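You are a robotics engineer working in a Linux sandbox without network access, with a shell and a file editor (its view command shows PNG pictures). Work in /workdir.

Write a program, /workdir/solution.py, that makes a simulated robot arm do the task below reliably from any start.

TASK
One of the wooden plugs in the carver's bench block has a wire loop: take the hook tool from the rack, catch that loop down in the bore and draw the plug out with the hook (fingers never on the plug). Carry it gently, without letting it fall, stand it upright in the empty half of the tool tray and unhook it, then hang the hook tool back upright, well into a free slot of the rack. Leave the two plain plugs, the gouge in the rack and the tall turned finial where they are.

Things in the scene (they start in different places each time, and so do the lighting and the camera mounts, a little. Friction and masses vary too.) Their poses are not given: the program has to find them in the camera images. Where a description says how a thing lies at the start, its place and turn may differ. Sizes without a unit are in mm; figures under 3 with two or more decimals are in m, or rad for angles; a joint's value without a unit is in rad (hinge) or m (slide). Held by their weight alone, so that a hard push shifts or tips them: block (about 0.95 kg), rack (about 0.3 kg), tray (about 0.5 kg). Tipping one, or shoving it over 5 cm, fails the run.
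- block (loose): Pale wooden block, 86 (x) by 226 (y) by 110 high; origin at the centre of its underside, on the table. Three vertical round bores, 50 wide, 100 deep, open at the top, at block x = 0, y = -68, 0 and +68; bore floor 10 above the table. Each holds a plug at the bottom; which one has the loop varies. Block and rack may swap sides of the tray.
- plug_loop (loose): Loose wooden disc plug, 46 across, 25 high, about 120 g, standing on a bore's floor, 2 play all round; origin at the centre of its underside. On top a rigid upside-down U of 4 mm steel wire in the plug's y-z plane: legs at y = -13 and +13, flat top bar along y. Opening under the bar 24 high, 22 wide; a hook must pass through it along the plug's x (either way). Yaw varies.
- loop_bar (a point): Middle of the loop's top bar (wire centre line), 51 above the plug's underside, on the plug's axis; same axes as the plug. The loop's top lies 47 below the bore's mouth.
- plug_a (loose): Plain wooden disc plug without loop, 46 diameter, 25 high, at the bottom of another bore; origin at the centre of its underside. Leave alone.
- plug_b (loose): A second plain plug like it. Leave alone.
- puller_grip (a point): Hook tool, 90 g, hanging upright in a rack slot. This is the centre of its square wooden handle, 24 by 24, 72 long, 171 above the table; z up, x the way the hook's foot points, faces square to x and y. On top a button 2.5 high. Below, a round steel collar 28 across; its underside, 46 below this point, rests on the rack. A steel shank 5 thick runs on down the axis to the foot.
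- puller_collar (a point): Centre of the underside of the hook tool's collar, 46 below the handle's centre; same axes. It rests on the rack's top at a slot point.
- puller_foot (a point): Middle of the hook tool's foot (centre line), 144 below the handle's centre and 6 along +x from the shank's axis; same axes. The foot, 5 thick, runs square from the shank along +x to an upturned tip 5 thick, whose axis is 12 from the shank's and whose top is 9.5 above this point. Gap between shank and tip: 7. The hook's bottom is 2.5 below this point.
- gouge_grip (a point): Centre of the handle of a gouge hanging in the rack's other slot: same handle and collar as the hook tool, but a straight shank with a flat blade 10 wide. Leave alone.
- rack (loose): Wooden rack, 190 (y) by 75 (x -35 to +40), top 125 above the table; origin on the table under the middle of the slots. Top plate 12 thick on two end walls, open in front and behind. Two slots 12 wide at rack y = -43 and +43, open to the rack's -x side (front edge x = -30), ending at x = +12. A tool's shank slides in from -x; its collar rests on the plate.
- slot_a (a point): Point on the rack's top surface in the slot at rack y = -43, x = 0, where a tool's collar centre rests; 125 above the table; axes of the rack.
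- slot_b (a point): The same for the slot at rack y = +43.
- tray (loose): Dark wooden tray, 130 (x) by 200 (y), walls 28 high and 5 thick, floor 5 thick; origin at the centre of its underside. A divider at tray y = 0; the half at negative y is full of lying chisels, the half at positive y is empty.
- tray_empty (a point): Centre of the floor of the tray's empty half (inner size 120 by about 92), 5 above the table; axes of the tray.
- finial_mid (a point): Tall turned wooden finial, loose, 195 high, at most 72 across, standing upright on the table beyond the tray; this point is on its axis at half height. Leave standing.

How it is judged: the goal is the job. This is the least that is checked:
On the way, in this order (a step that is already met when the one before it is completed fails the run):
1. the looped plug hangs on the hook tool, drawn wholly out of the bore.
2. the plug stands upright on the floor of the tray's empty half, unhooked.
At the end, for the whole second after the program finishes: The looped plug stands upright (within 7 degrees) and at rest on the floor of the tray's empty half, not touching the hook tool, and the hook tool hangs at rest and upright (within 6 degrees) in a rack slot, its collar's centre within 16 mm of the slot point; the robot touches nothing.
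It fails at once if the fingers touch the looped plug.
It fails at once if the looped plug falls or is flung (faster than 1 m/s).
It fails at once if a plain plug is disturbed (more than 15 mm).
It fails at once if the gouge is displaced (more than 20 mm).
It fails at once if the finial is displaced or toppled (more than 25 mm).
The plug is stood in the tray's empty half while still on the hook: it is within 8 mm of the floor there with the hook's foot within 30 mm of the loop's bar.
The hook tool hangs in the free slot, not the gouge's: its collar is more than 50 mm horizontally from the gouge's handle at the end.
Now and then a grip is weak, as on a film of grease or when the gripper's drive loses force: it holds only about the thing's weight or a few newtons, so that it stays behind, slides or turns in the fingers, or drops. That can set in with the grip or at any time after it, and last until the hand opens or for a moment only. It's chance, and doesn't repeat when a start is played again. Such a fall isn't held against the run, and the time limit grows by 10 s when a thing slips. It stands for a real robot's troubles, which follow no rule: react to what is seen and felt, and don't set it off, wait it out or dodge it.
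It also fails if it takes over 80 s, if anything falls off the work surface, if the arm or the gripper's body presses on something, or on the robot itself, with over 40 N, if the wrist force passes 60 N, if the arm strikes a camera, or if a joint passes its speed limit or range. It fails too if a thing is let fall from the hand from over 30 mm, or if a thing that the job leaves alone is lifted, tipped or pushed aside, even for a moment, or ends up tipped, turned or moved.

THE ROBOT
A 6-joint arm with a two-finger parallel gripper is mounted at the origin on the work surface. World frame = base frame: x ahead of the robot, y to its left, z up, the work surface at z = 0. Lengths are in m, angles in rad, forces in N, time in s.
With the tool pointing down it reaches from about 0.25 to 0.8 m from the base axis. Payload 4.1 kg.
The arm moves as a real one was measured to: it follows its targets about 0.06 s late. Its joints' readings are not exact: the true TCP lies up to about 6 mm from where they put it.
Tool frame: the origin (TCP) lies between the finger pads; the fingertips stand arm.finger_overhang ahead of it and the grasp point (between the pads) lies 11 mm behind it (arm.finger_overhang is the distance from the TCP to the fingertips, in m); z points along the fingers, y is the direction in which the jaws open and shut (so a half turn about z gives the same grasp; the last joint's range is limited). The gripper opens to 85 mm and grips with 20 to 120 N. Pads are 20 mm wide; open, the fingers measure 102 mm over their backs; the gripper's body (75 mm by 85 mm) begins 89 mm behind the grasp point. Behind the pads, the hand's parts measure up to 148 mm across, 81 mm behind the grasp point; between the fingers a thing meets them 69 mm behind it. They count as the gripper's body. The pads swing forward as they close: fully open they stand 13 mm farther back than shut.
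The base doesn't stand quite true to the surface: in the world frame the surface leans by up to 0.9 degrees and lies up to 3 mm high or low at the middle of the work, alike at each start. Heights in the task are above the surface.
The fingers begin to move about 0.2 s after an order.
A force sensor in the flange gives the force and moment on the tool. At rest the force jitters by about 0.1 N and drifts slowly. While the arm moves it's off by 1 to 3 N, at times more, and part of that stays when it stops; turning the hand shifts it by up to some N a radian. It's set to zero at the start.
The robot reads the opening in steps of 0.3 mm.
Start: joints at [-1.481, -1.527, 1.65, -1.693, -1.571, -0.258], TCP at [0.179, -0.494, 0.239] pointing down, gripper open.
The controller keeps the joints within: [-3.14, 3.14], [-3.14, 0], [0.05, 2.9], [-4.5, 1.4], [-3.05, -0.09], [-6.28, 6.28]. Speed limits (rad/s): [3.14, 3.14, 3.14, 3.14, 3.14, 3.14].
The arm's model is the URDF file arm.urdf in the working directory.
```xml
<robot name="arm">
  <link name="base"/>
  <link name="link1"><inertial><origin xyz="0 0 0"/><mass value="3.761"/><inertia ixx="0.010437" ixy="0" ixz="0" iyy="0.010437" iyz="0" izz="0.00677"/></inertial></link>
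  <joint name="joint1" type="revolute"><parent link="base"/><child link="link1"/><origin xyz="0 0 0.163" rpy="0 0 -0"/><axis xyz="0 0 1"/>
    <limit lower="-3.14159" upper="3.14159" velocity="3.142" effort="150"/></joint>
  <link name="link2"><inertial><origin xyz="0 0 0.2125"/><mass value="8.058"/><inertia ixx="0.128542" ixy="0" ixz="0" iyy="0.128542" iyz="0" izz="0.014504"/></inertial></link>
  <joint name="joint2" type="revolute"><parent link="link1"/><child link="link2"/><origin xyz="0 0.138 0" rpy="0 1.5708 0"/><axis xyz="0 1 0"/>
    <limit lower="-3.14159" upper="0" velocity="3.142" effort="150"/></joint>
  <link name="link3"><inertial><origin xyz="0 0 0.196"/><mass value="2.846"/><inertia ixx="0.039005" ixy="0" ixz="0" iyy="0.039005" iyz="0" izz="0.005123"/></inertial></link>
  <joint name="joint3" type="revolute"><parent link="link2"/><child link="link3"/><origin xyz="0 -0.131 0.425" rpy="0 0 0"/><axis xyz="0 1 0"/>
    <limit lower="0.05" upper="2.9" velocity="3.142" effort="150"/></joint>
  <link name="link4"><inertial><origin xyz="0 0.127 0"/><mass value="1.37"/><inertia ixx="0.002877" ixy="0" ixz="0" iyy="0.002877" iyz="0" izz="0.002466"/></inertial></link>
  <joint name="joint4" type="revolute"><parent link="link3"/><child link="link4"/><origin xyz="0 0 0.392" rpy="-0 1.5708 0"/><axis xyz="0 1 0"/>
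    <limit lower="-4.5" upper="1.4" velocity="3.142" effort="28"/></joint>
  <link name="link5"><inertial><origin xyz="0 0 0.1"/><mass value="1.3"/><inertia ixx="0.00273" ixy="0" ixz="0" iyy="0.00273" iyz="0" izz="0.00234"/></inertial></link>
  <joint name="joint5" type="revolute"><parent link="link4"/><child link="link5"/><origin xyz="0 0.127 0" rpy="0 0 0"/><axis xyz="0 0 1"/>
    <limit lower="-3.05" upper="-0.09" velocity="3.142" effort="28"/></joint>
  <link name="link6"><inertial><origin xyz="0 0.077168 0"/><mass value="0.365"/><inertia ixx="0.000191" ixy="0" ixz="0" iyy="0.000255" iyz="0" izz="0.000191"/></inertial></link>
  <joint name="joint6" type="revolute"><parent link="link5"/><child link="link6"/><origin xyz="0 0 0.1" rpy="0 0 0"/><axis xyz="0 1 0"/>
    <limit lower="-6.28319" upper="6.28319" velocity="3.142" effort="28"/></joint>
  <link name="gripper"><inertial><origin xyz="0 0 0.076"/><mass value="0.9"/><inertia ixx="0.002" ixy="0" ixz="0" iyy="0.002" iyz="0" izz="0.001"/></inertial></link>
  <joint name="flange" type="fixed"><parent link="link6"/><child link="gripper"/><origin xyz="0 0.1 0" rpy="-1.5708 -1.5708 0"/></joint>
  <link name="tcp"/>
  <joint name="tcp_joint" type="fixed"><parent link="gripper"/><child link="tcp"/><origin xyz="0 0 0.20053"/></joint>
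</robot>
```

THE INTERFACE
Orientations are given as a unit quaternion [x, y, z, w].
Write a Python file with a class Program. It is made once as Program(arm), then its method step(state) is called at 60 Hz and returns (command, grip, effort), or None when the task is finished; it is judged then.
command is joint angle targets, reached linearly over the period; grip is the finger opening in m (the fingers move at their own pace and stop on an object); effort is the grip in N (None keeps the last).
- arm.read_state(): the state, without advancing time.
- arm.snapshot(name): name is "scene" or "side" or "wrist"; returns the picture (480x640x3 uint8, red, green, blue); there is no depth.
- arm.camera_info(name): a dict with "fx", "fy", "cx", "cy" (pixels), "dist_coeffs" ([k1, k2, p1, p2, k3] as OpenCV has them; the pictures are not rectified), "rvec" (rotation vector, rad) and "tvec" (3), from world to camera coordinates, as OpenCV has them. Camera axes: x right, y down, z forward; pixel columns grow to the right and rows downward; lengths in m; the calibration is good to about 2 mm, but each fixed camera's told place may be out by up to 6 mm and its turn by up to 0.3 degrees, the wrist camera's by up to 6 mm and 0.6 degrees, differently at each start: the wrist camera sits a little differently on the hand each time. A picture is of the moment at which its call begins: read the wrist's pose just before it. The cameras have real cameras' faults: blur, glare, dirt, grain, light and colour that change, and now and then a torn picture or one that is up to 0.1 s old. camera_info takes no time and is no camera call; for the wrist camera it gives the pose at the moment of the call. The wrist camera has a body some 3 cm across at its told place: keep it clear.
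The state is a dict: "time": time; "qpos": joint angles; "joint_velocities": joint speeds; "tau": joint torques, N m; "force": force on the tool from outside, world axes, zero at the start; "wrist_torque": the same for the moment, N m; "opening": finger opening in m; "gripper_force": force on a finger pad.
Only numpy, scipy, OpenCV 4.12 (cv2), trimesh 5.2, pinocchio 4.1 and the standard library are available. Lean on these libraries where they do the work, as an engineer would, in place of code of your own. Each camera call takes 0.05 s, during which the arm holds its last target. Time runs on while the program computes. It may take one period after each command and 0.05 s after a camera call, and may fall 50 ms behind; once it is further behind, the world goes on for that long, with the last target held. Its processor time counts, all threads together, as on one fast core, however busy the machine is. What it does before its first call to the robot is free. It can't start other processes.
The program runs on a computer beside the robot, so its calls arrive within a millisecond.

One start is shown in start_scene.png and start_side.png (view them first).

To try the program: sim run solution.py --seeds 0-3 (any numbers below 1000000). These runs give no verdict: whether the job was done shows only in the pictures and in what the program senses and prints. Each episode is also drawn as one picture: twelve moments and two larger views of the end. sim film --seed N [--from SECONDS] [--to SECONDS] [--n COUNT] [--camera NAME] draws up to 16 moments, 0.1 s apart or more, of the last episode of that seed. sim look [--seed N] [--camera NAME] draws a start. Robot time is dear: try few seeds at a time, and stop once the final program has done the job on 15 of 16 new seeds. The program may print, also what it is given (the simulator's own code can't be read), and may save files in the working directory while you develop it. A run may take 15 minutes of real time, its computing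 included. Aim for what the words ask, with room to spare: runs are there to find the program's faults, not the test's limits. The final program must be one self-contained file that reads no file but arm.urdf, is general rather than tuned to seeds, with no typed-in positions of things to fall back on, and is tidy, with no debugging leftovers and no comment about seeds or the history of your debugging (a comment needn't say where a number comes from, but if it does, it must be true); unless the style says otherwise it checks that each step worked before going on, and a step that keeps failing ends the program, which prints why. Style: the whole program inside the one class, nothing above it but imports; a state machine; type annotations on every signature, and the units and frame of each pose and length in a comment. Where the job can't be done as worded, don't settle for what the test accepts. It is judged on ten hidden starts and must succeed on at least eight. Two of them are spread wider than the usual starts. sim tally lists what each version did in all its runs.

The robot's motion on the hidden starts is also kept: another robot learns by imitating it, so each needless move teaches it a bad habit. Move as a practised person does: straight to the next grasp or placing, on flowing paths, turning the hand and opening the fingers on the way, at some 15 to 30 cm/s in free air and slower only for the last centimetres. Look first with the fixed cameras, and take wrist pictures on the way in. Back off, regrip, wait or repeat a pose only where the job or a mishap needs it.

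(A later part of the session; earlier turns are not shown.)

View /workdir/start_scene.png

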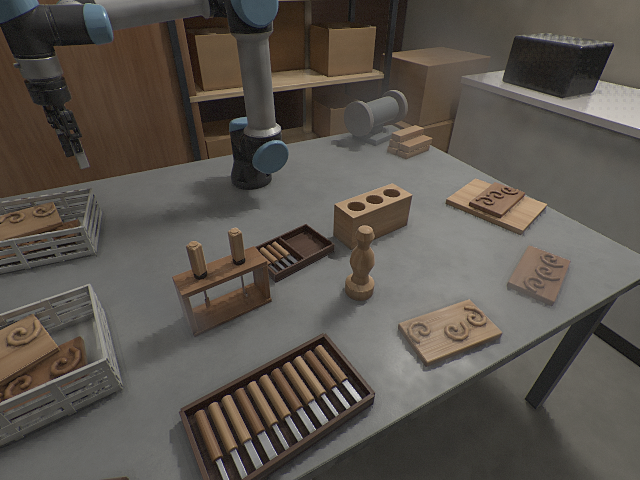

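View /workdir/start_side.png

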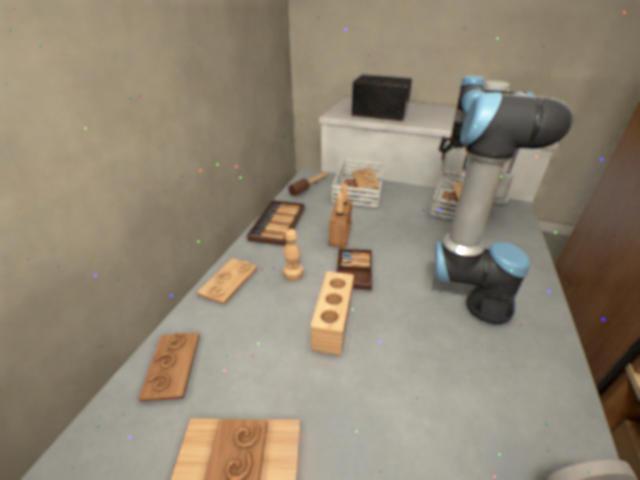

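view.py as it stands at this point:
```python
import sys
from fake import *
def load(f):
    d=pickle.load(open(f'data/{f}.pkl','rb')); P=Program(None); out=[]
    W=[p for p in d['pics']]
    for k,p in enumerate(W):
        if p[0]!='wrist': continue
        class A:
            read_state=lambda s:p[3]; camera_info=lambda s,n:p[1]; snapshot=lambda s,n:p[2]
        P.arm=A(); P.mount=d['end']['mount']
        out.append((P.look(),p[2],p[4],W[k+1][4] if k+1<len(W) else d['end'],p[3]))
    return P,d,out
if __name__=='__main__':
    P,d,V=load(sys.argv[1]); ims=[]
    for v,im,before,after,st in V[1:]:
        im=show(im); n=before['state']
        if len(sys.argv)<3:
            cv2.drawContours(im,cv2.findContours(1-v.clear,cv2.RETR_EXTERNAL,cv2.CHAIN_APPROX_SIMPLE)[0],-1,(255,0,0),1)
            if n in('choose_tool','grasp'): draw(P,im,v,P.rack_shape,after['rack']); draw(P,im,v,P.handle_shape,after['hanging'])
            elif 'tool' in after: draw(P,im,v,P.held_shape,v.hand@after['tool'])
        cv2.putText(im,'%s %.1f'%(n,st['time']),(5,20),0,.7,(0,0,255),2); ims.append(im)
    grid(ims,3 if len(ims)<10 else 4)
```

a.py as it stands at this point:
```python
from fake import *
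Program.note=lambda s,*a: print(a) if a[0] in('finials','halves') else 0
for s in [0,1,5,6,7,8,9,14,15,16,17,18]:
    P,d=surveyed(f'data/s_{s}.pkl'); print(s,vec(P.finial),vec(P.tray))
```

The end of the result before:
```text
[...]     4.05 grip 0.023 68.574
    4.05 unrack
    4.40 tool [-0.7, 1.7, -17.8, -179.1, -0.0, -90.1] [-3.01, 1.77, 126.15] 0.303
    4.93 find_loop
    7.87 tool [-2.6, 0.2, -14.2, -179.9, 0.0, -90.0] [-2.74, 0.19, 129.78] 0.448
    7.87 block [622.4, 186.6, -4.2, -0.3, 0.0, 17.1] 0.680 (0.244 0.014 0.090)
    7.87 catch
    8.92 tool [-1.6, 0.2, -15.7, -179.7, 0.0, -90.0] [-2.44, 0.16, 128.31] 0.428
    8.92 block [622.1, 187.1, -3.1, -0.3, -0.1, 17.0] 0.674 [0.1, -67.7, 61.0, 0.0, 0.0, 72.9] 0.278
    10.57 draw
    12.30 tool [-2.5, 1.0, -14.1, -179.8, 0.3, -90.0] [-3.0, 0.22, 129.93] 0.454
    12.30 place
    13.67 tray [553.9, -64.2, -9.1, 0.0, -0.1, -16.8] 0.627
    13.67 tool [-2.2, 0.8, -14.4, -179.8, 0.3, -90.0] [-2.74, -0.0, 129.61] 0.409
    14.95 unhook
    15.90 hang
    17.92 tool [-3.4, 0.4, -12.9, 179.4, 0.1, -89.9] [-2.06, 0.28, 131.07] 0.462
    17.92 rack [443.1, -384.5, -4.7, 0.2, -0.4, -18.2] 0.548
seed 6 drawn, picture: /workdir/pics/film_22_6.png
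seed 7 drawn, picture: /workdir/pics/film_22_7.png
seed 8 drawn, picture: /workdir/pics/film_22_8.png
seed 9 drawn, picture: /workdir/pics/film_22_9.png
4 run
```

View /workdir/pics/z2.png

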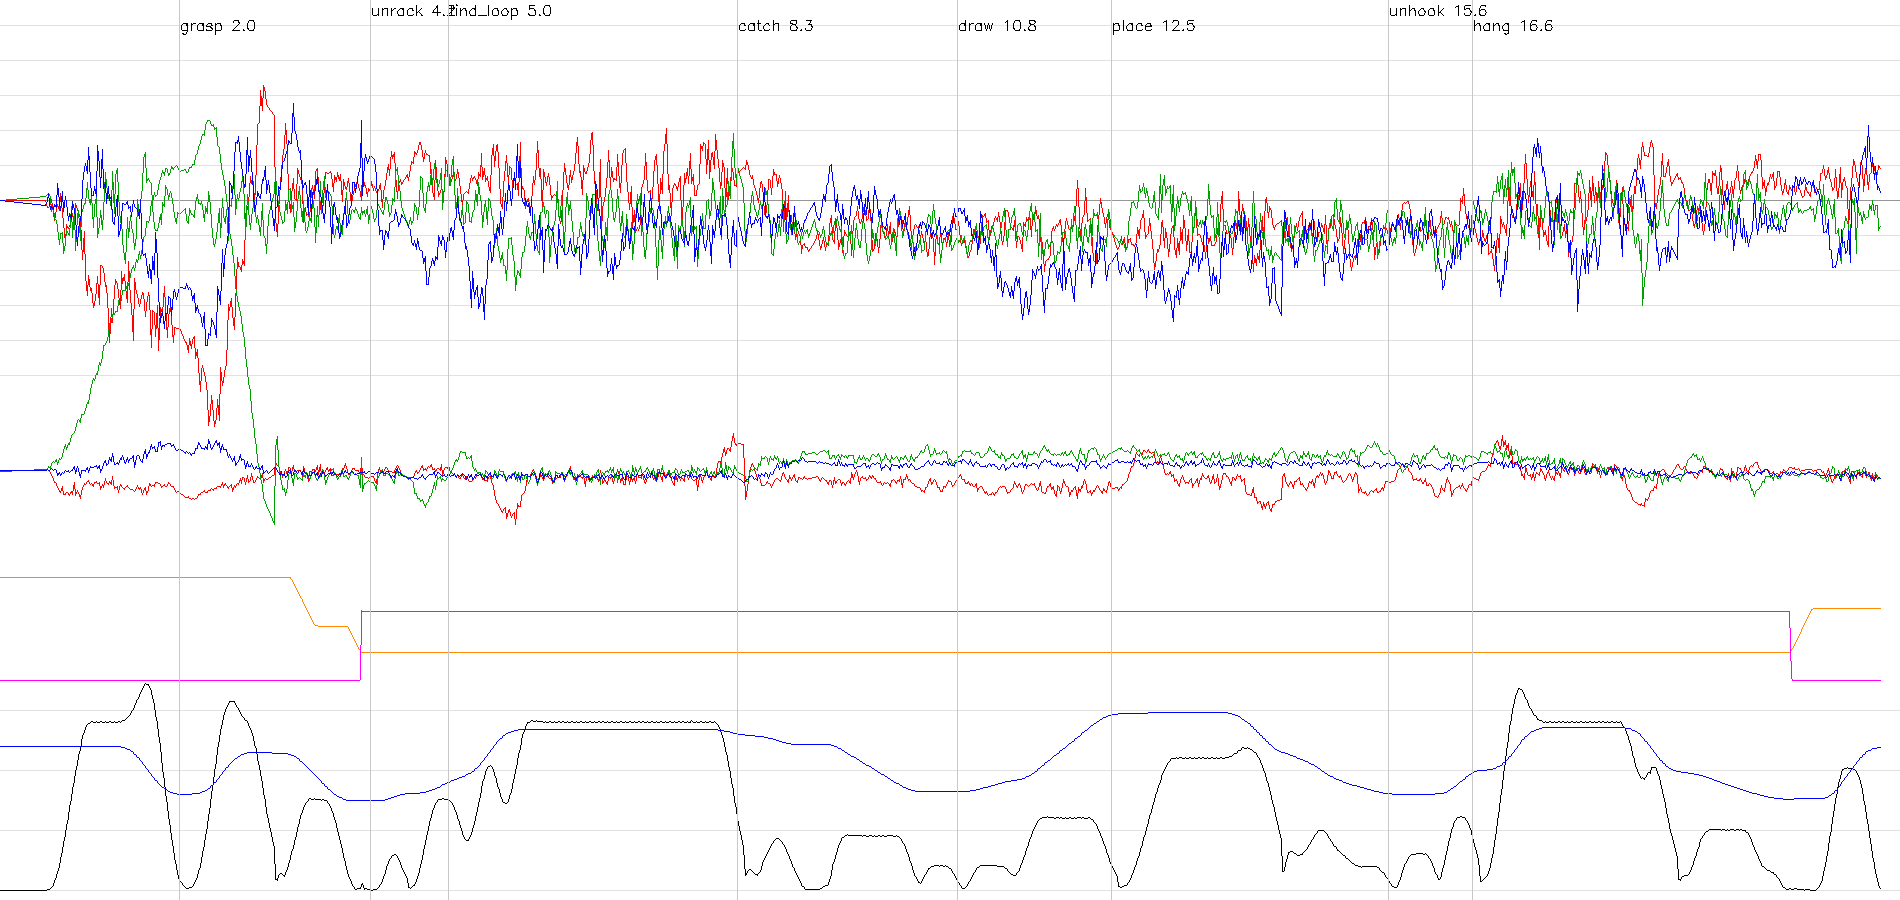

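```bash
cd /workdir; sim film --seed 8 --from 4 --to 12 --n 12 --camera wrist; python3 view.py r_7; cp pics/z.png pics/z2.png; python3 view.py r_6
```

View /workdir/pics/film_22_8.png

View /workdir/pics/z.png

View /workdir/pics/z2.png

```text
picture: /workdir/pics/part_0_8.png
```

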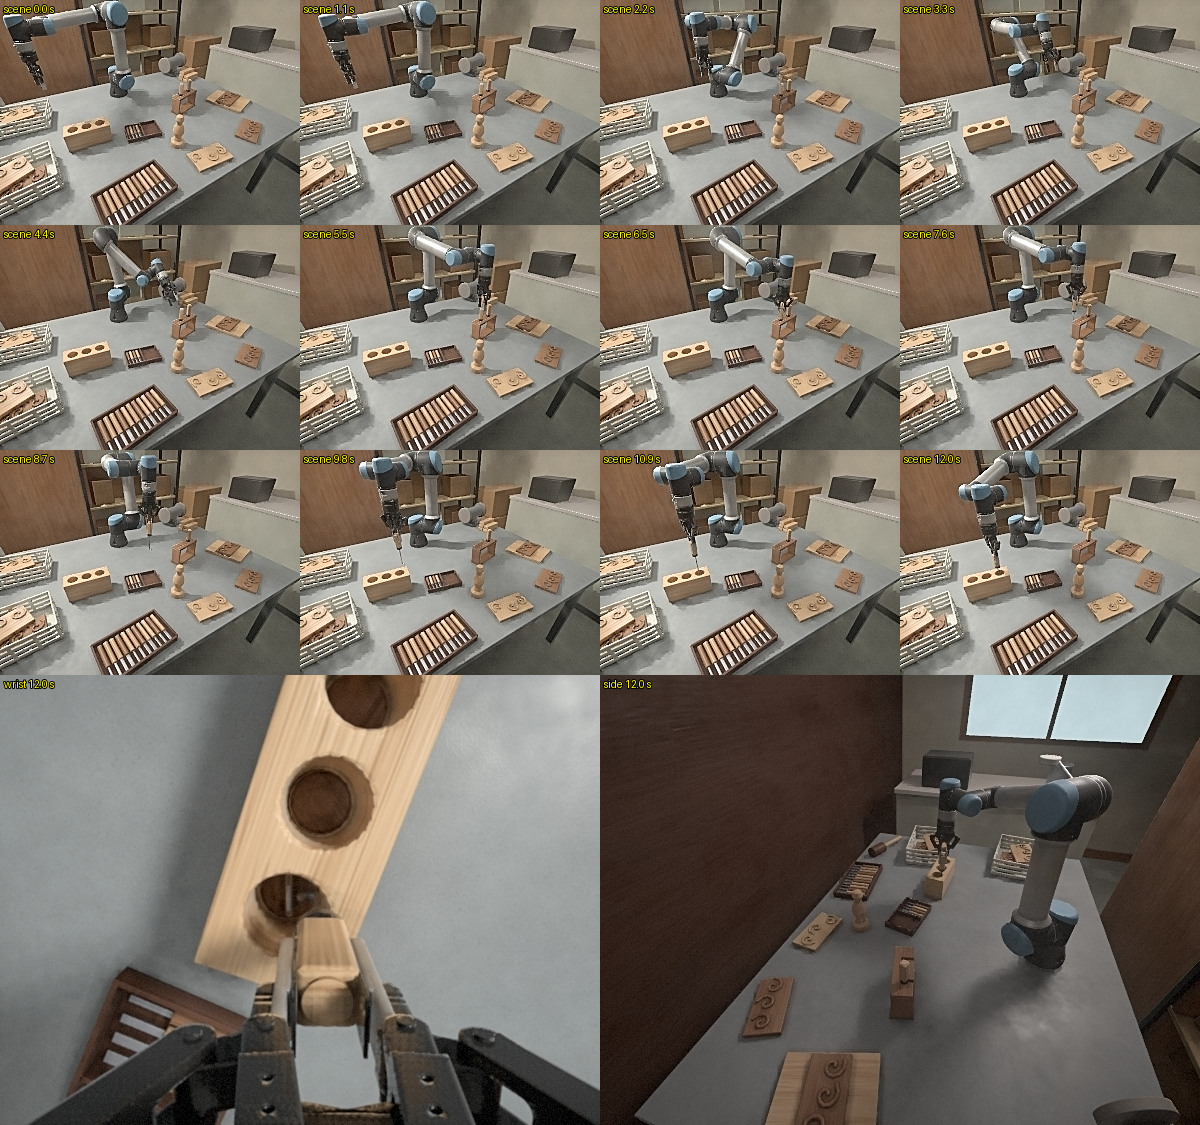

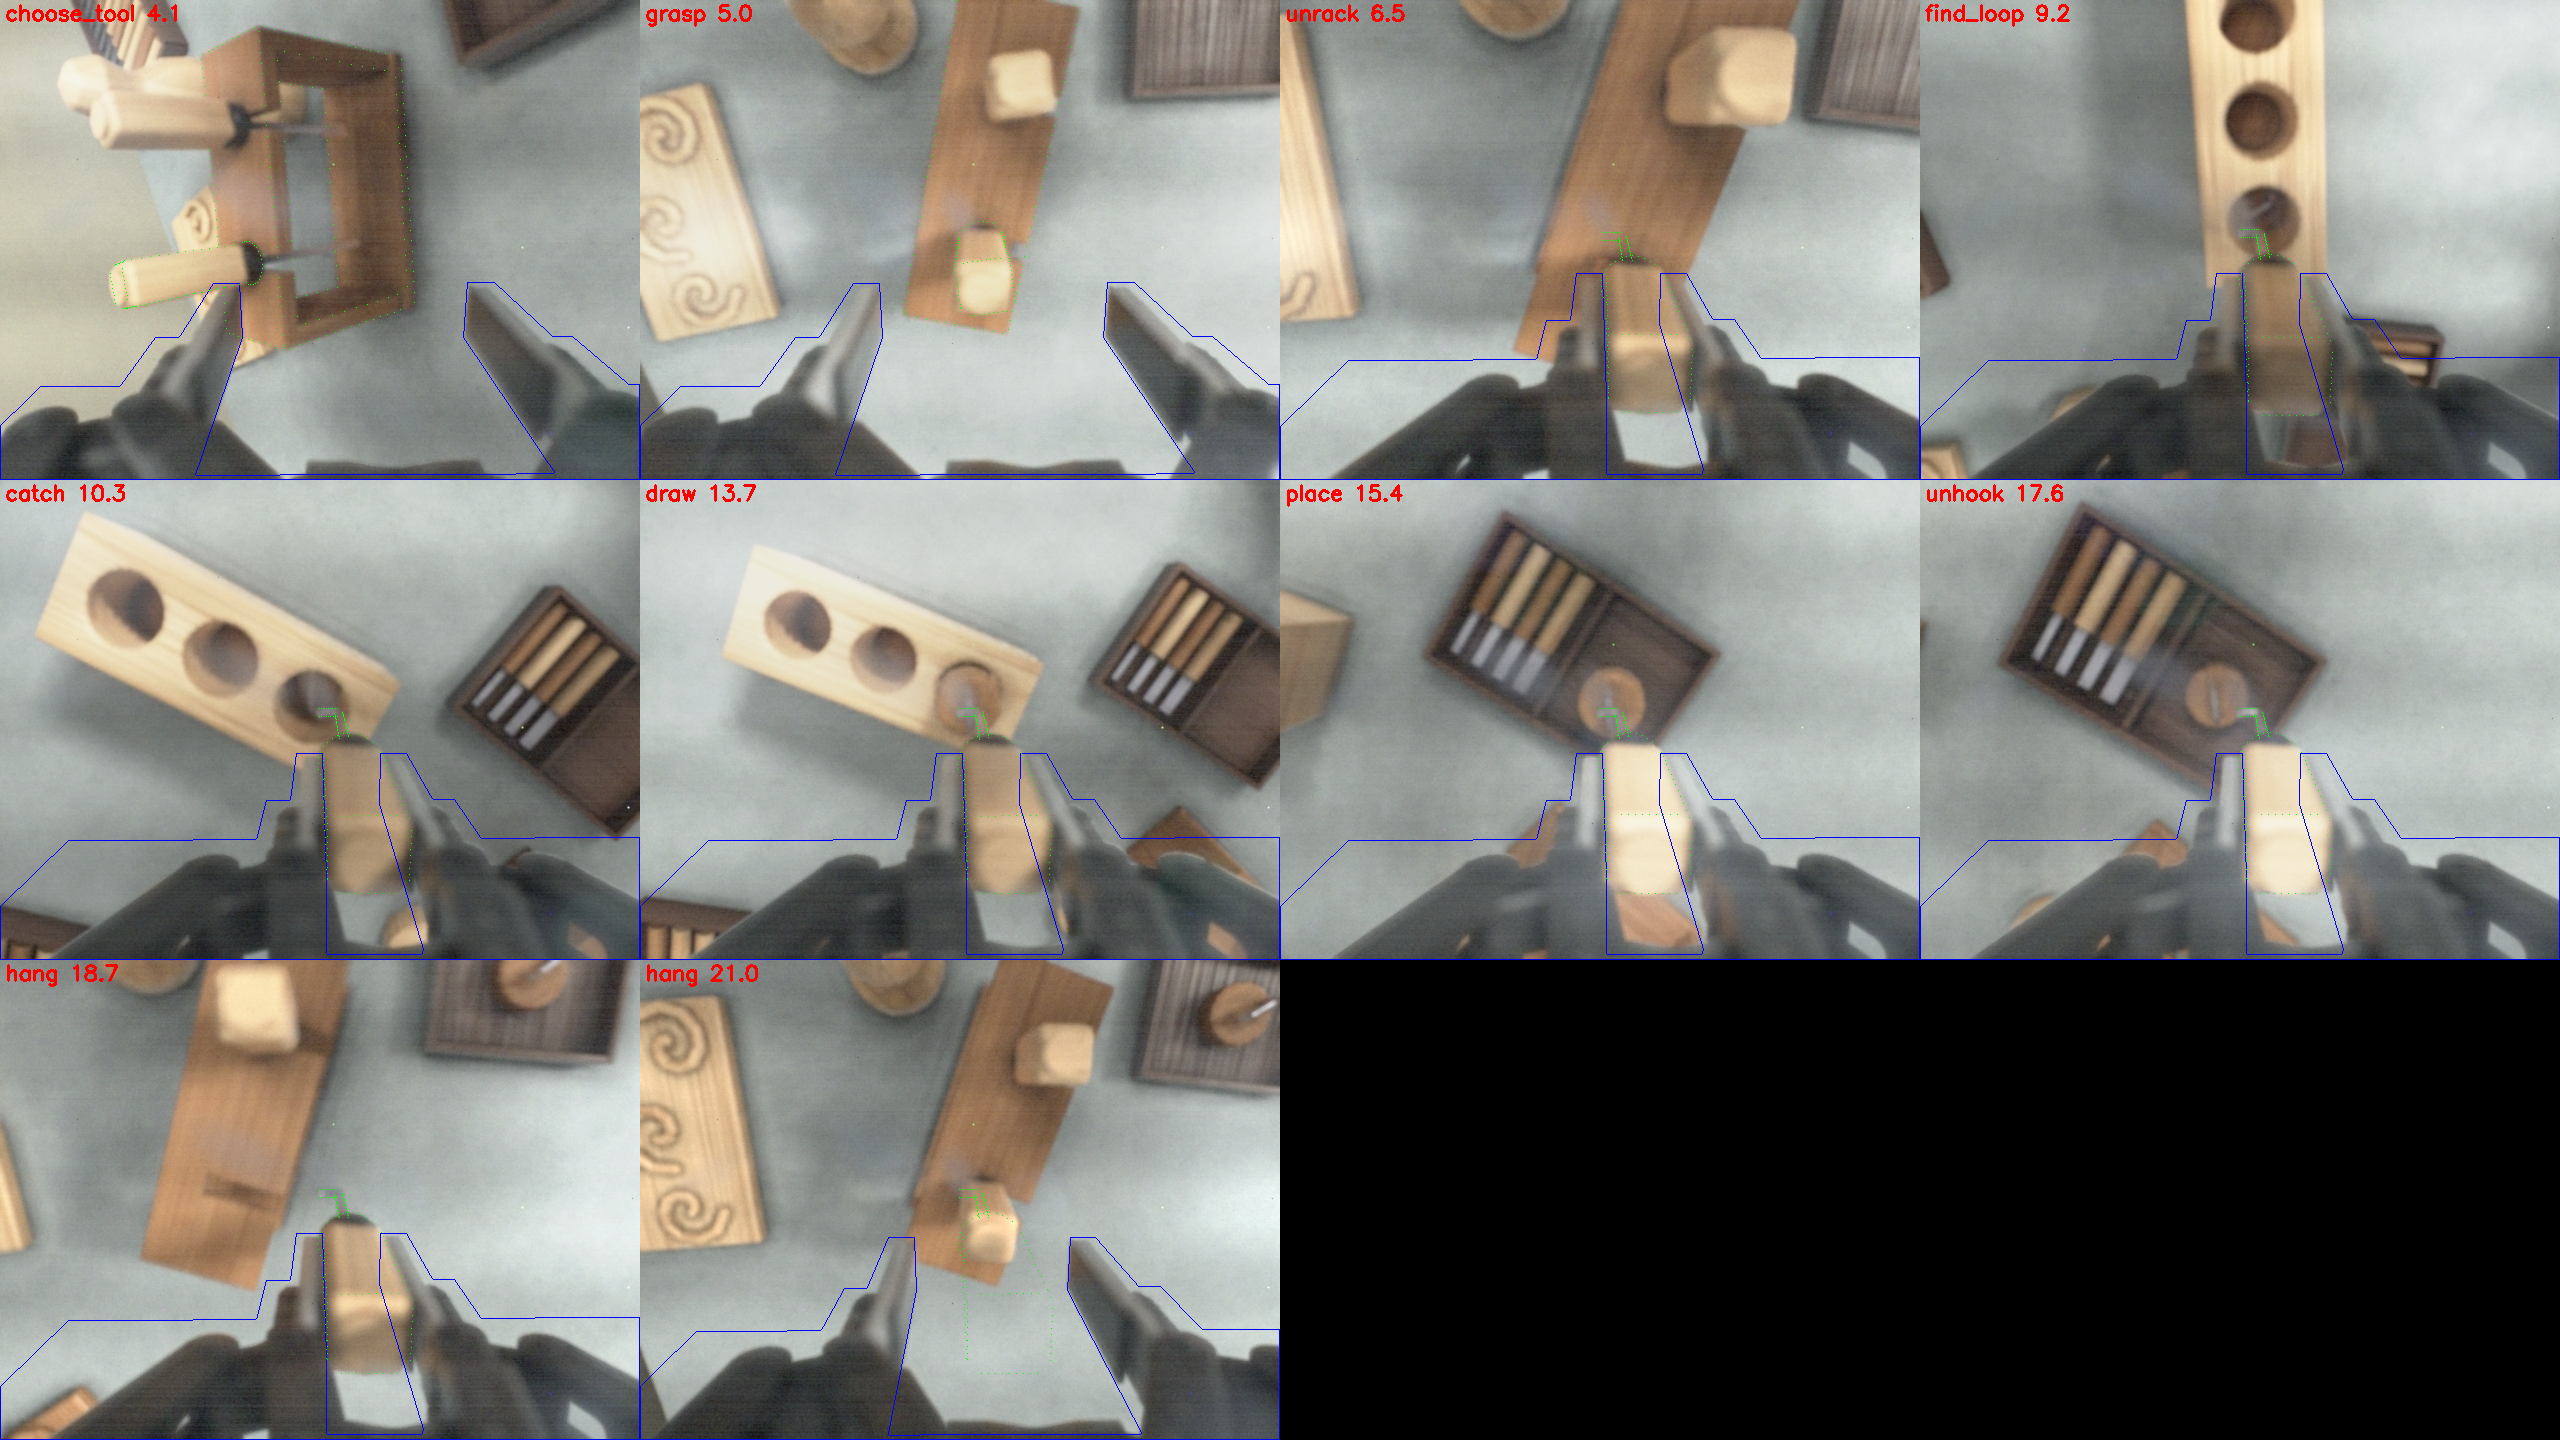

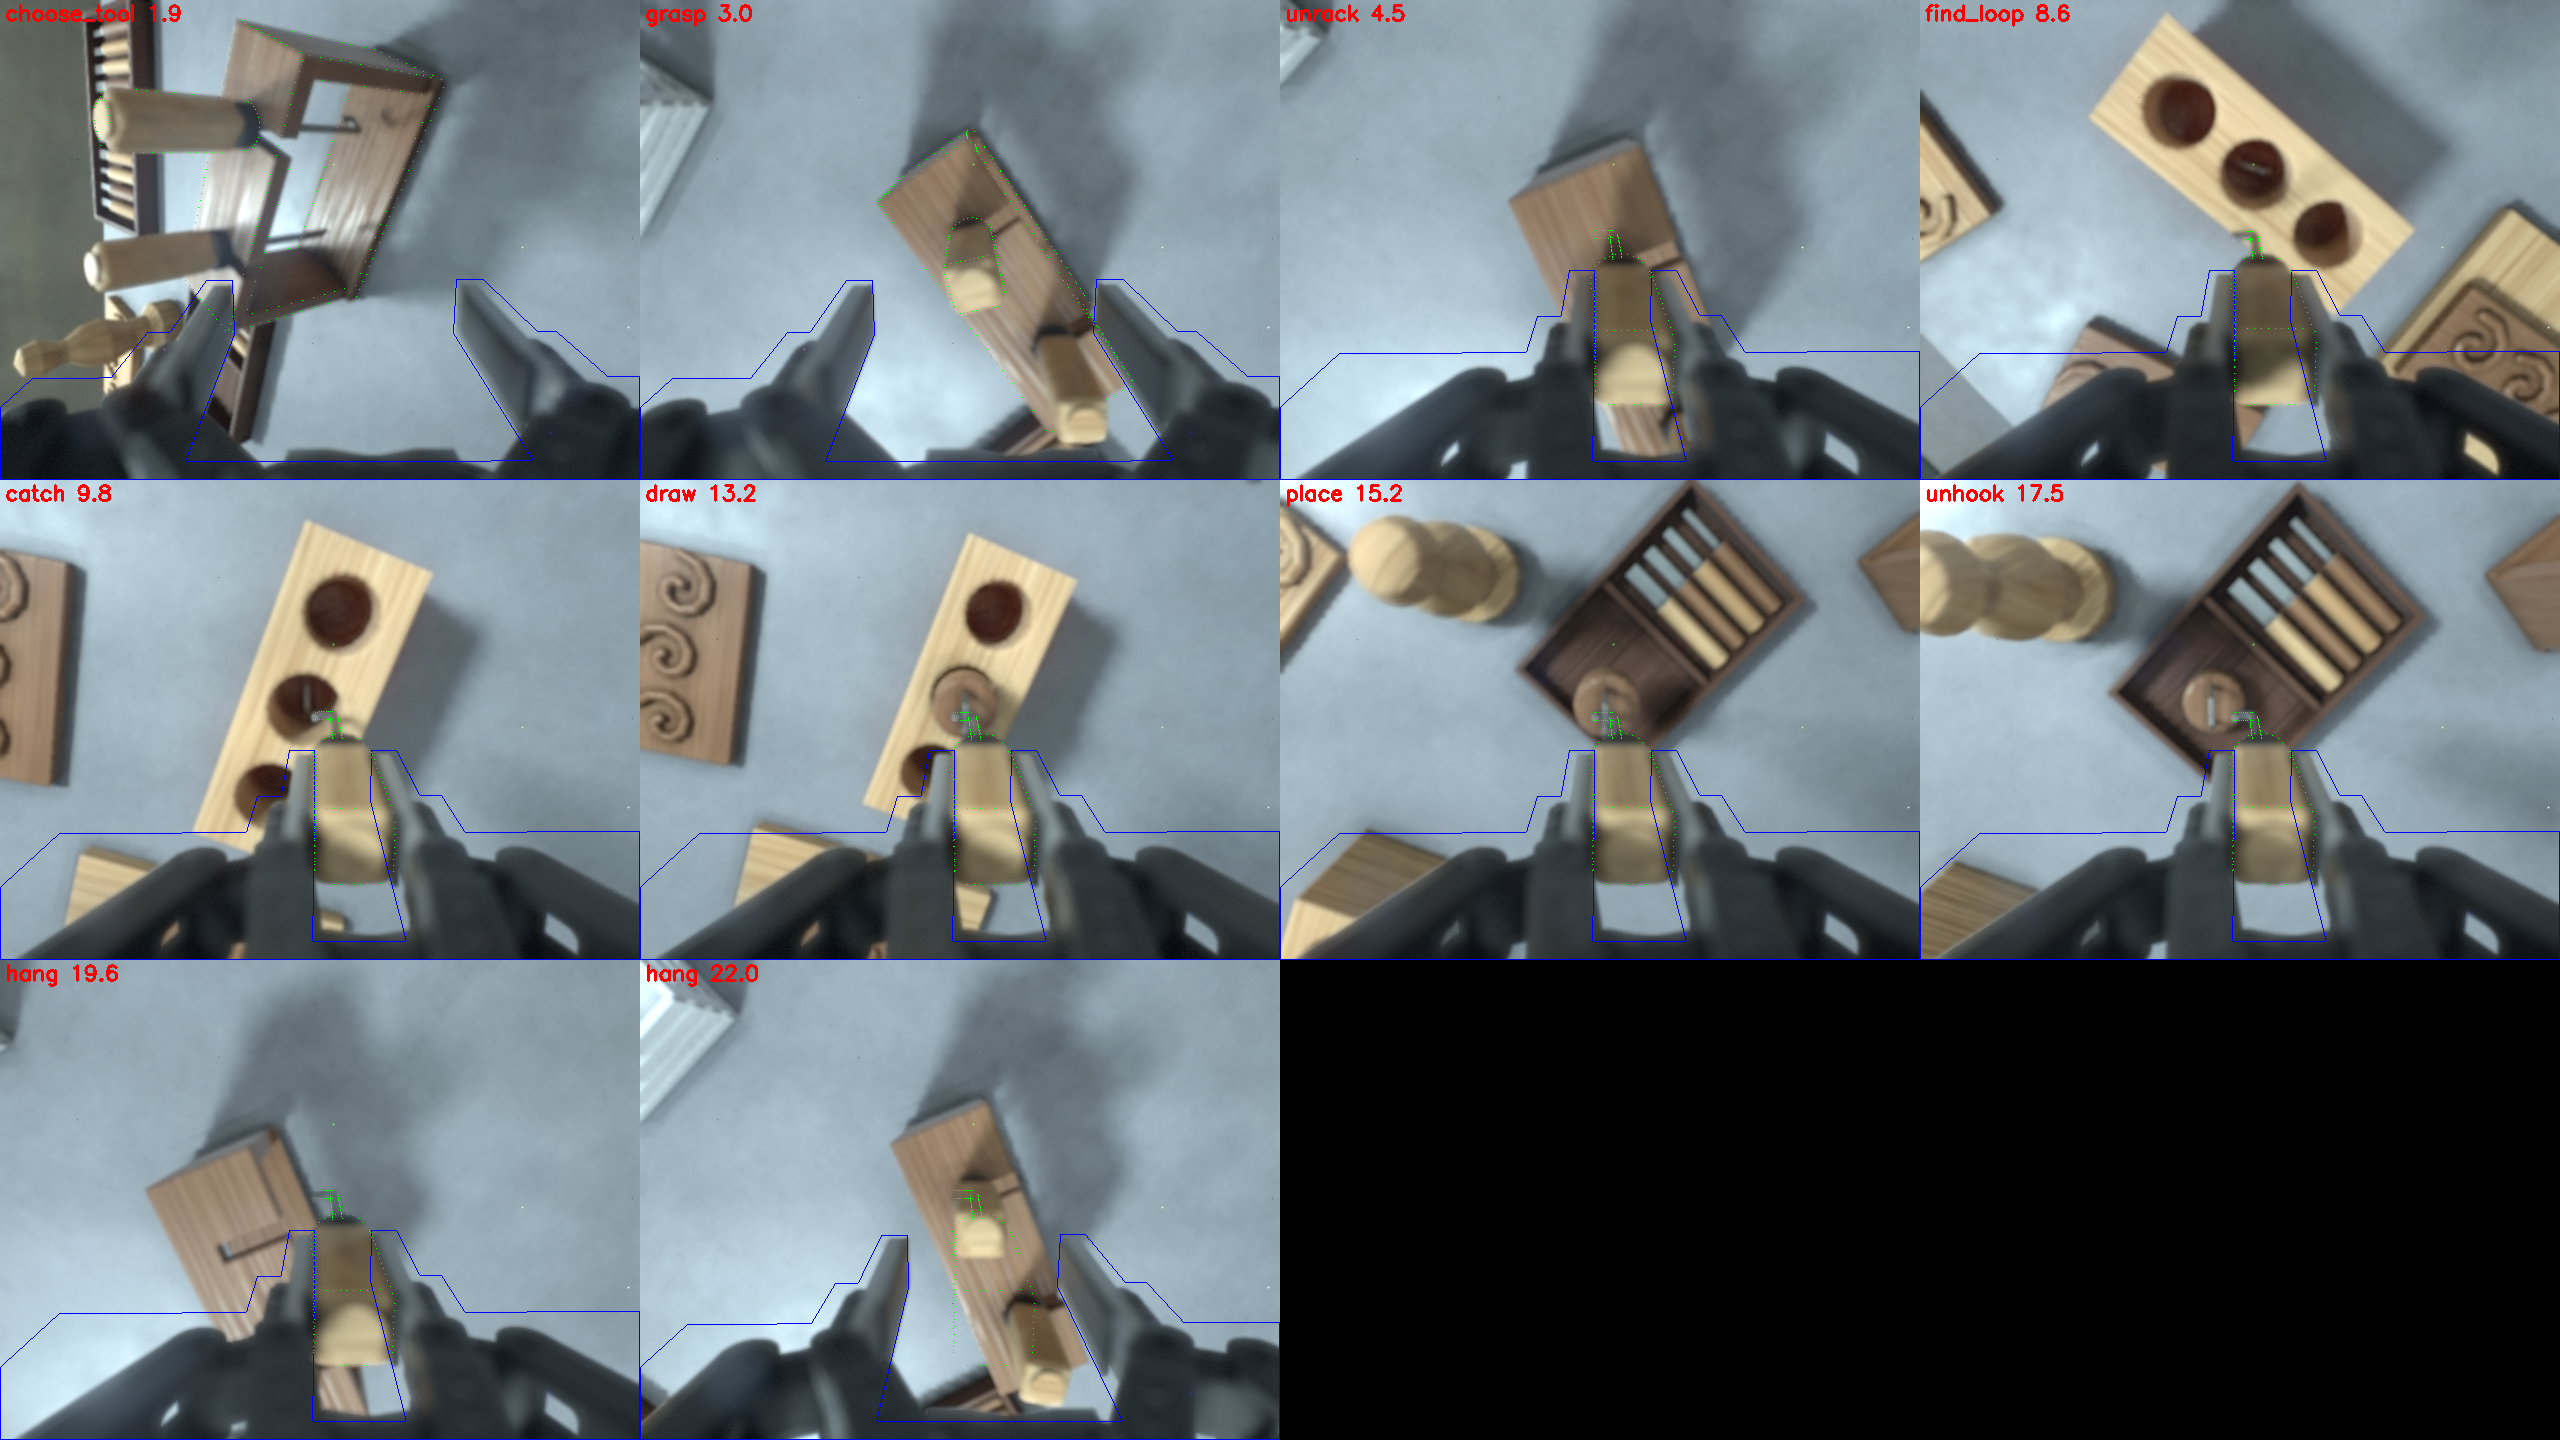

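View /workdir/pics/part_0_8.png

```bash
cd /workdir; sim film --seed 8 --from 4.8 --to 7.2 --n 12 --camera side; python3 view.py r_9
```

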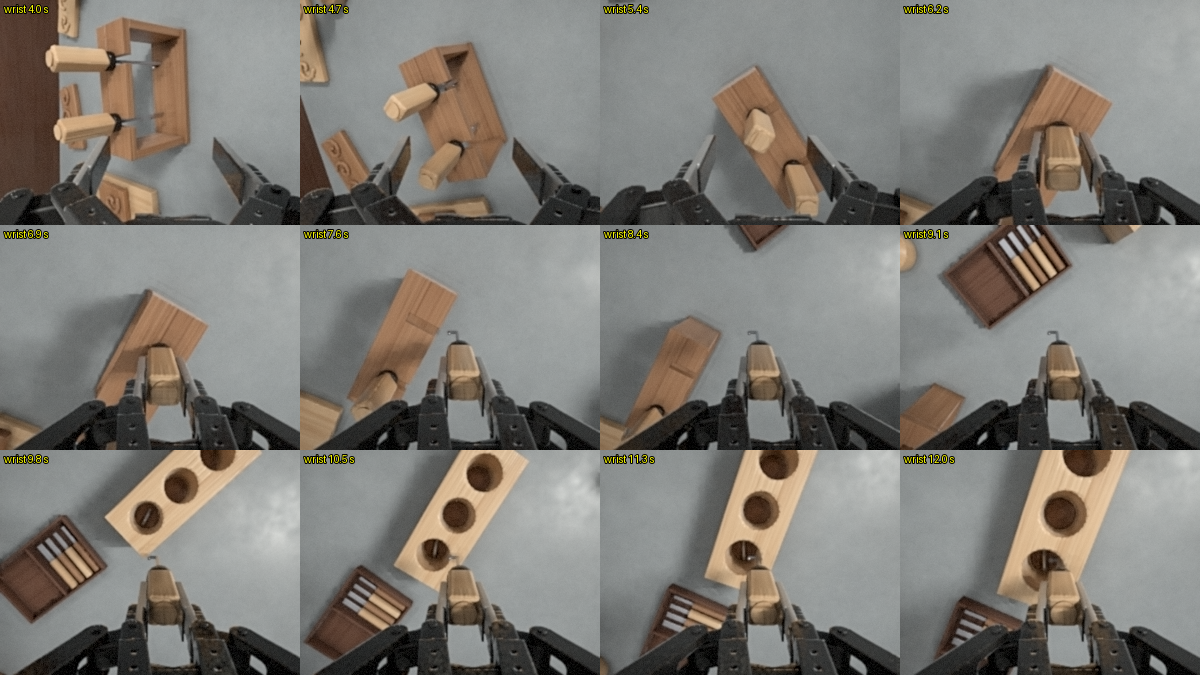

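```text
picture: /workdir/pics/part_1_8.png
```

```bash
cd /workdir; cat > a.py <<'E'
from view import *
a=cv2.imread('pics/film_22_8.png')[880:1080,230:430]; b=cv2.imread('pics/film_18_5.png')[860:960,275:375]
ims=[cv2.resize(a,(600,600),interpolation=cv2.INTER_CUBIC),cv2.resize(b,(600,600),interpolation=cv2.INTER_CUBIC)]
for f in ['r_5','r_7','r_9']:
    P,d,V=load(f); v,im,b,a,st=V[1]
    c=P.project(v,a['hanging'][:3,3]).astype(int)-(100,100); c=np.maximum(c,0)
    im=cv2.resize(show(im)[c[1]:c[1]+200,c[0]:c[0]+200],None,fx=3,fy=3,interpolation=cv2.INTER_CUBIC); draw(P,im,v,P.handle_shape,d['end']['hanging'],3,off=c); ims.append(im)
    v,im,b,a,st=V[-2]; c=np.array([240,215])
    im=cv2.resize(show(im)[c[1]:c[1]+200,c[0]:c[0]+200],None,fx=3,fy=3,interpolation=cv2.INTER_CUBIC); draw(P,im,v,P.held_shape,v.hand@V[3][2]['tool'],3,off=c); ims.append(im)
grid(ims,3)
E
python3 a.py
```

View /workdir/pics/z.png

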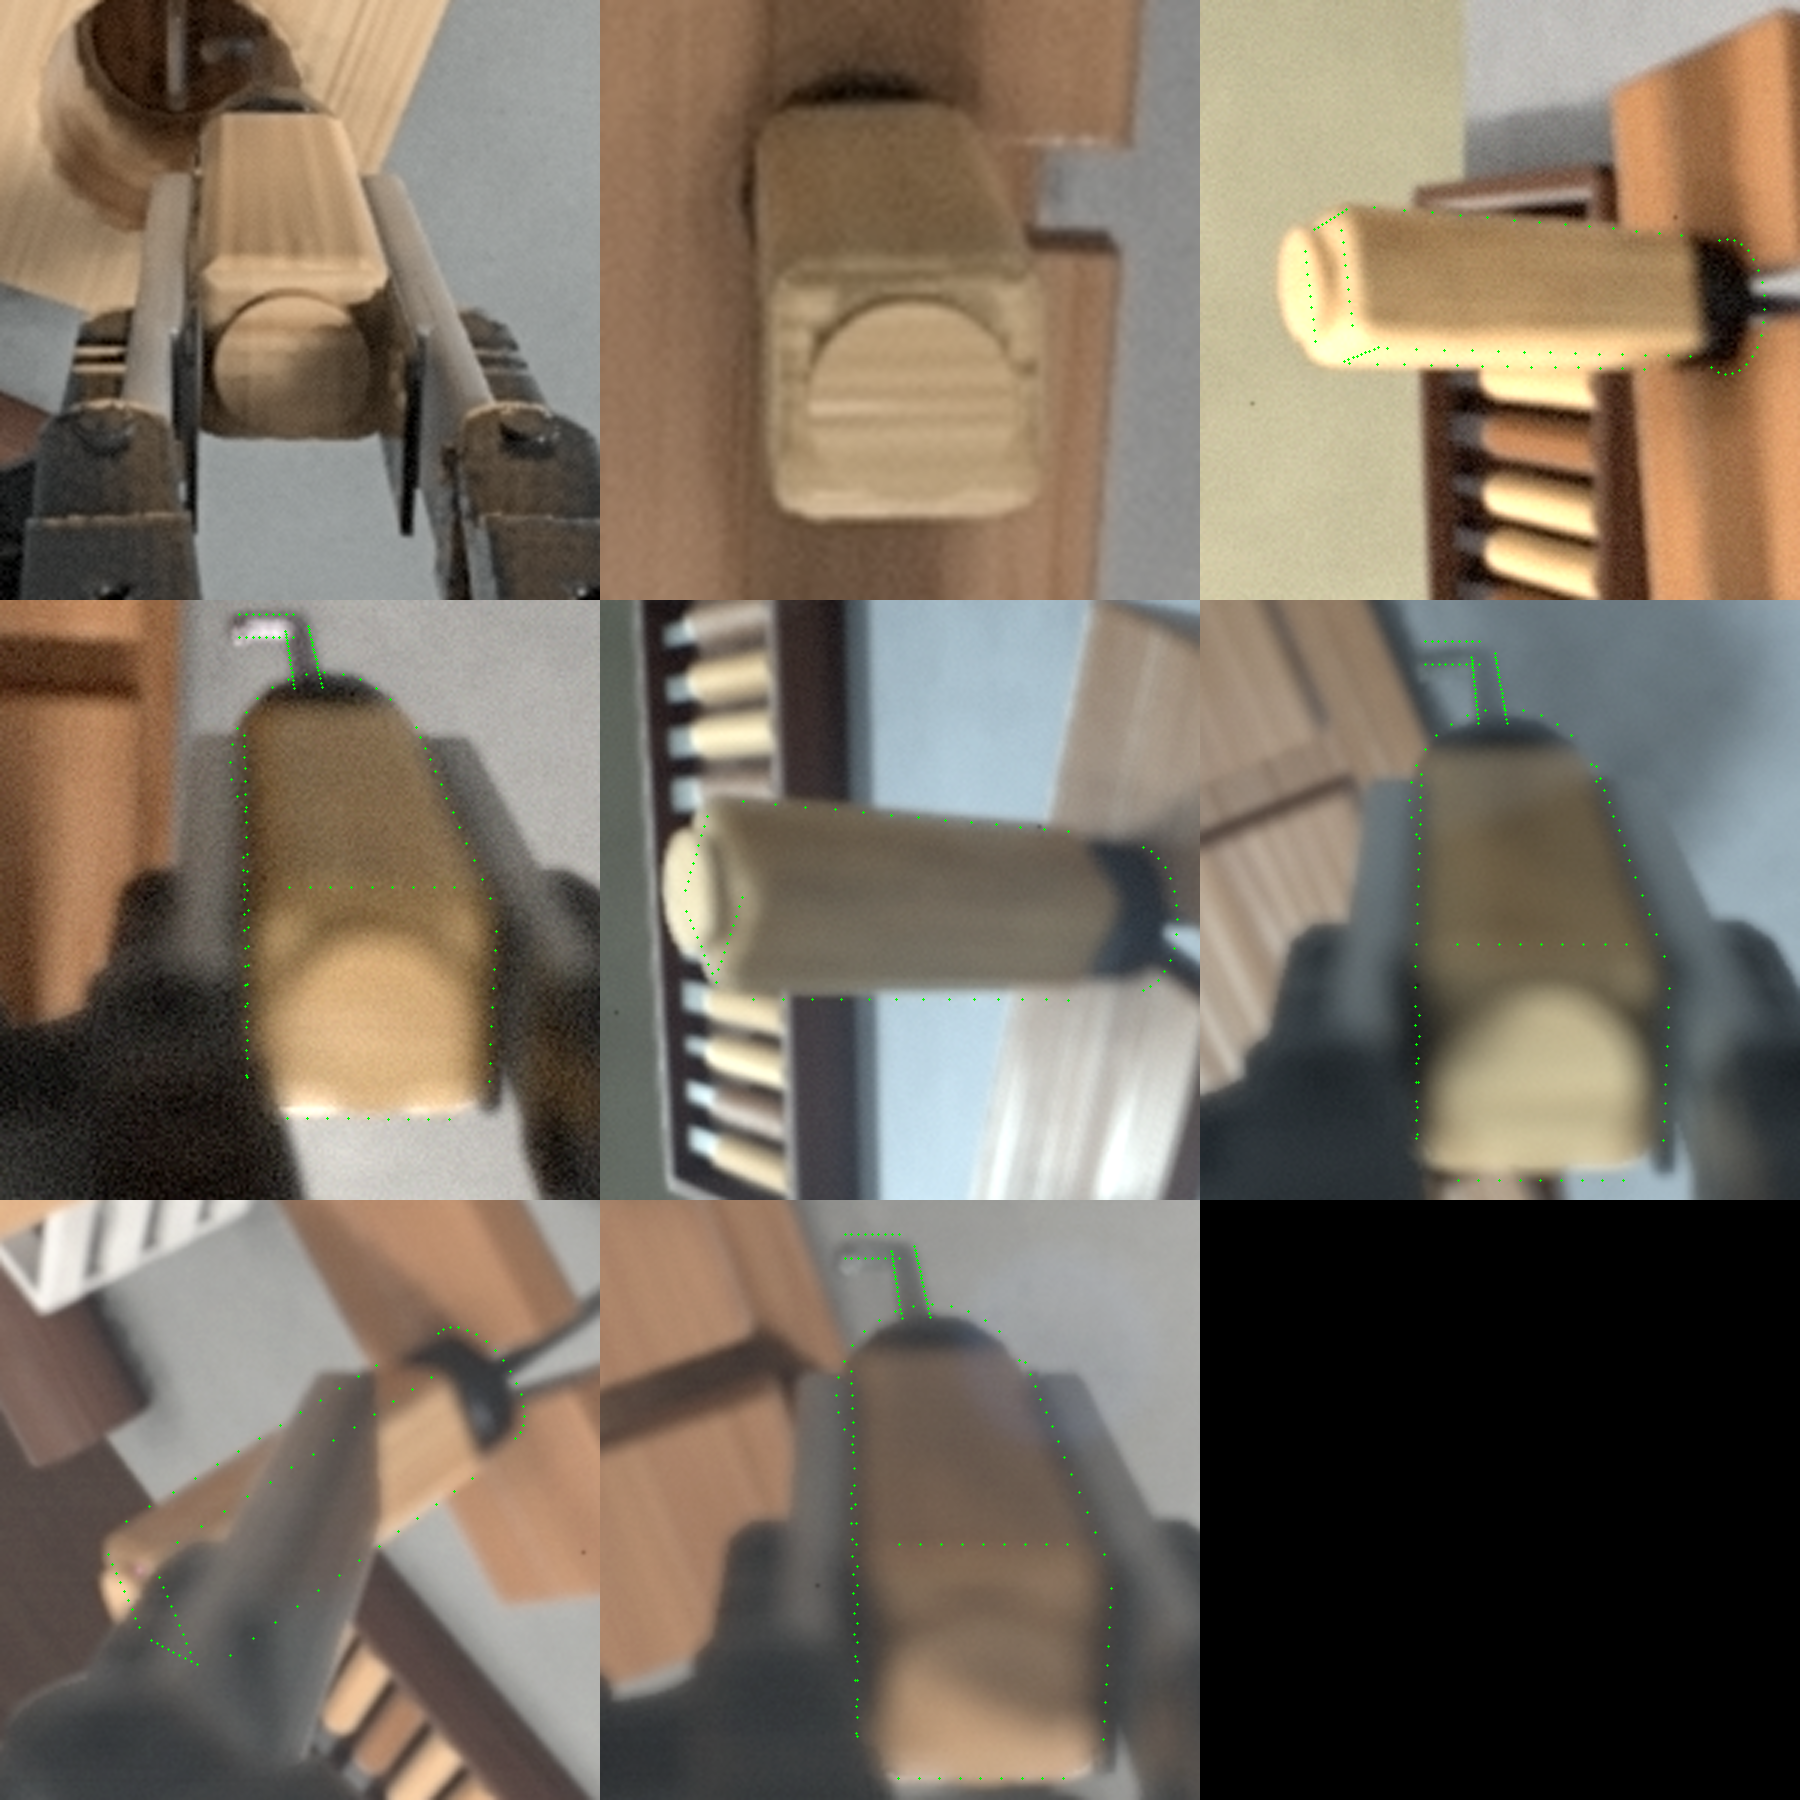

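```bash
cd /workdir; cat > a.py <<'E'
from view import *
D={f:load(f) for f in ['r_5','r_6','r_7','r_9']}
def shape(P,rc=.014,rb=.0095,r=.003,top=.036,zc=-.046,held=False):
    c=.012-r; h=(-.012,.012); t=top-r
    co=[(-c,-c),(c,-c),(c,c),(-c,c)]
    E=[P.line((*p,-.035),(*p,t),.006,r) for p in co]+[P.line((*co[k-1],t),(*co[k],t),.002,r) for k in range(4)]
    E+=[P.line(a,b,.002) for s in (-.012,.012) for a,b in (((s,-c,-.036),(s,c,-.036)),((-c,s,-.036),(c,s,-.036)))]
    E+=[P.ring((0,0,zc),rc,36),P.ring((0,0,.0385),rb,28)]
    if held: E+=[P.line((0, 0, -0.085), (0, 0, -0.143), 0.003, 0.0025),P.line((0, 0, -0.144), (0.013, 0, -0.144), 0.0015, 0.0025)]
    return P.Shape(np.vstack(E),np.array([[h,(-c,c),(-.045,t)],[(-c,c),h,(-.045,t)],[(-c,c),(-c,c),(0,top)],[(-.007,.007),(-.007,.007),(0,.0385)]]))
for g in (1,2.2):
  print('gamma',g)
  for f,(P,d,V) in D.items():
    def lin(k):
        v=V[k][0]; im=cv2.GaussianBlur(((V[k][1]/255.)**g*255).astype(np.float32),(5,5),.9); im/=np.median(im)+1
        return P.View(im,v.pose,v.matrix,v.distortion,v.hand,v.clear)
    sp=(.002,.002,.003,.006,.006,.01); e=d['end']; r0=V[1][3]['rack']
    z=lambda vs,sh,p,h:(P.apply(P.fit([lin(k) for k in vs],sh,p,sp,500)[0],(0,0,h))-(0,0,h))*1000
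    print(f,'rack',z([1],P.rack_shape,r0,.125).round(1),z([2],P.rack_shape,r0,.125).round(1),z([1,2],P.rack_shape,r0,.125).round(1),'block',[z(k,P.block_shape,e['block'],.11)[2].round(1) for k in ([4],[5],[6],[4,5])],'tray',[z(k,P.tray_shape,e['tray'],.028)[2].round(1) for k in ([7],[8])])
for kw in [{},dict(rc=.013),dict(rc=.012),dict(rb=.009),dict(rb=.0105),dict(r=.002),dict(r=.004),dict(top=.0345),dict(zc=-.044)]:
    o=[]
    for f,(P,d,V) in D.items():
        sh=shape(P,**kw); q=[P.fit([V[k][0]],sh,d['end']['hanging'],(.002,.002,.002,.004,.004,.05),500)[1] for k in (1,2)]
        sh=shape(P,held=True,**kw); F=[P.fit([P.bare(V[k][0])],sh,V[k][0].hand@V[3][2]['tool'],(.0007,.002,.003,.006,.006,.005),500) for k in (4,5,8,9)]
        o.append(q+[np.mean([x[1] for x in F]),np.mean([(np.linalg.inv(V[k][0].hand)@x[0])[2,3]*1000 for k,x in zip((4,5,8,9),F)])])
    print(kw,np.mean(o,0),np.array(o)[:,3])
E
python3 a.py
```

```text
gamma 1
r_5 rack [ 567.8 -337.3   -1.8] [ 567.6 -337.5   -2.8] [ 567.5 -337.4   -1.6] block [np.float64(-6.7), np.float64(-6.2), np.float64(-5.8), np.float64(-6.5)] tray [np.float64(-6.4), np.float64(-5.7)]
r_6 rack [620.1 186.2  -6.5] [620.3 187.3  -5.2] [619.8 186.5  -6.1] block [np.float64(-2.3), np.float64(-4.7), np.float64(-3.8), np.float64(-4.8)] tray [np.float64(-7.6), np.float64(-6.8)]
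r_7 rack [ 410.3 -261.9   -3. ] [ 408.2 -260.1   -4.2] [ 406.8 -261.5    0.2] block [np.float64(-6.2), np.float64(-5.6), np.float64(-5.2), np.float64(-5.6)] tray [np.float64(-5.2), np.float64(-5.5)]
r_9 rack [ 442.7 -384.8   -4.5] [ 442.  -384.7   -5.2] [ 441.8 -384.5   -3.9] block [np.float64(-4.1), np.float64(-2.9), np.float64(-2.3), np.float64(-3.3)] tray [np.float64(-9.3), np.float64(-5.9)]
gamma 2.2
r_5 rack [ 566.9 -337.6   -0.9] [ 567.3 -336.8   -2.6] [ 567.3 -337.5   -1.2] block [np.float64(-8.1), np.float64(-7.2), np.float64(-7.0), np.float64(-7.6)] tray [np.float64(-5.5), np.float64(-5.4)]
r_6 rack [619.4 186.6  -5.8] [620.2 187.3  -4.3] [619.6 186.5  -5.8] block [np.float64(-4.6), np.float64(-5.3), np.float64(-4.5), np.float64(-5.5)] tray [np.float64(-5.7), np.float64(-5.3)]
r_7 rack [ 409.6 -261.8   -2.1] [ 408.2 -260.    -4.2] [ 407.7 -261.5   -0.6] block [np.float64(-7.3), np.float64(-7.0), np.float64(-6.9), np.float64(-6.8)] tray [np.float64(-3.0), np.float64(-4.1)]
r_9 rack [ 442.3 -384.4   -4. ] [ 442.  -384.5   -5.1] [ 441.8 -384.3   -3.7] block [np.float64(-5.2), np.float64(-4.0), np.float64(-3.7), np.float64(-4.5)] tray [np.float64(-8.5), np.float64(-4.8)]
{} [  0.6191   0.4338   0.4806 -14.5396] [-15.2554 -16.3086 -12.4002 -14.1942]
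{'rc': 0.013} [  0.6004   0.4234   0.4652 -15.7615] [-15.5794 -17.0622 -14.0485 -16.3559]
{'rc': 0.012} [  0.5533   0.4252   0.452  -15.1142] [-14.7011 -16.4473 -13.8899 -15.4183]
{'rb': 0.009} [  0.6137   0.4244   0.4685 -14.9942] [-15.4495 -17.0423 -12.7909 -14.694 ]
{'rb': 0.0105} [  0.5958   0.4125   0.4738 -13.9136] [-14.281  -15.6184 -11.4306 -14.3246]
{'r': 0.002} [  0.5858   0.4066   0.4636 -13.6199] [-13.9567 -15.2844 -11.4993 -13.7393]
{'r': 0.004} [  0.6555   0.4275   0.4941 -15.3947] [-16.4444 -16.7848 -13.4007 -14.949 ]
{'top': 0.0345} [  0.612    0.4328   0.4704 -16.2396] [-17.2189 -16.3335 -14.4419 -16.964 ]
{'zc': -0.044} [  0.5317   0.4221   0.4778 -15.3089] [-15.8973 -16.7901 -13.2737 -15.2746]
```

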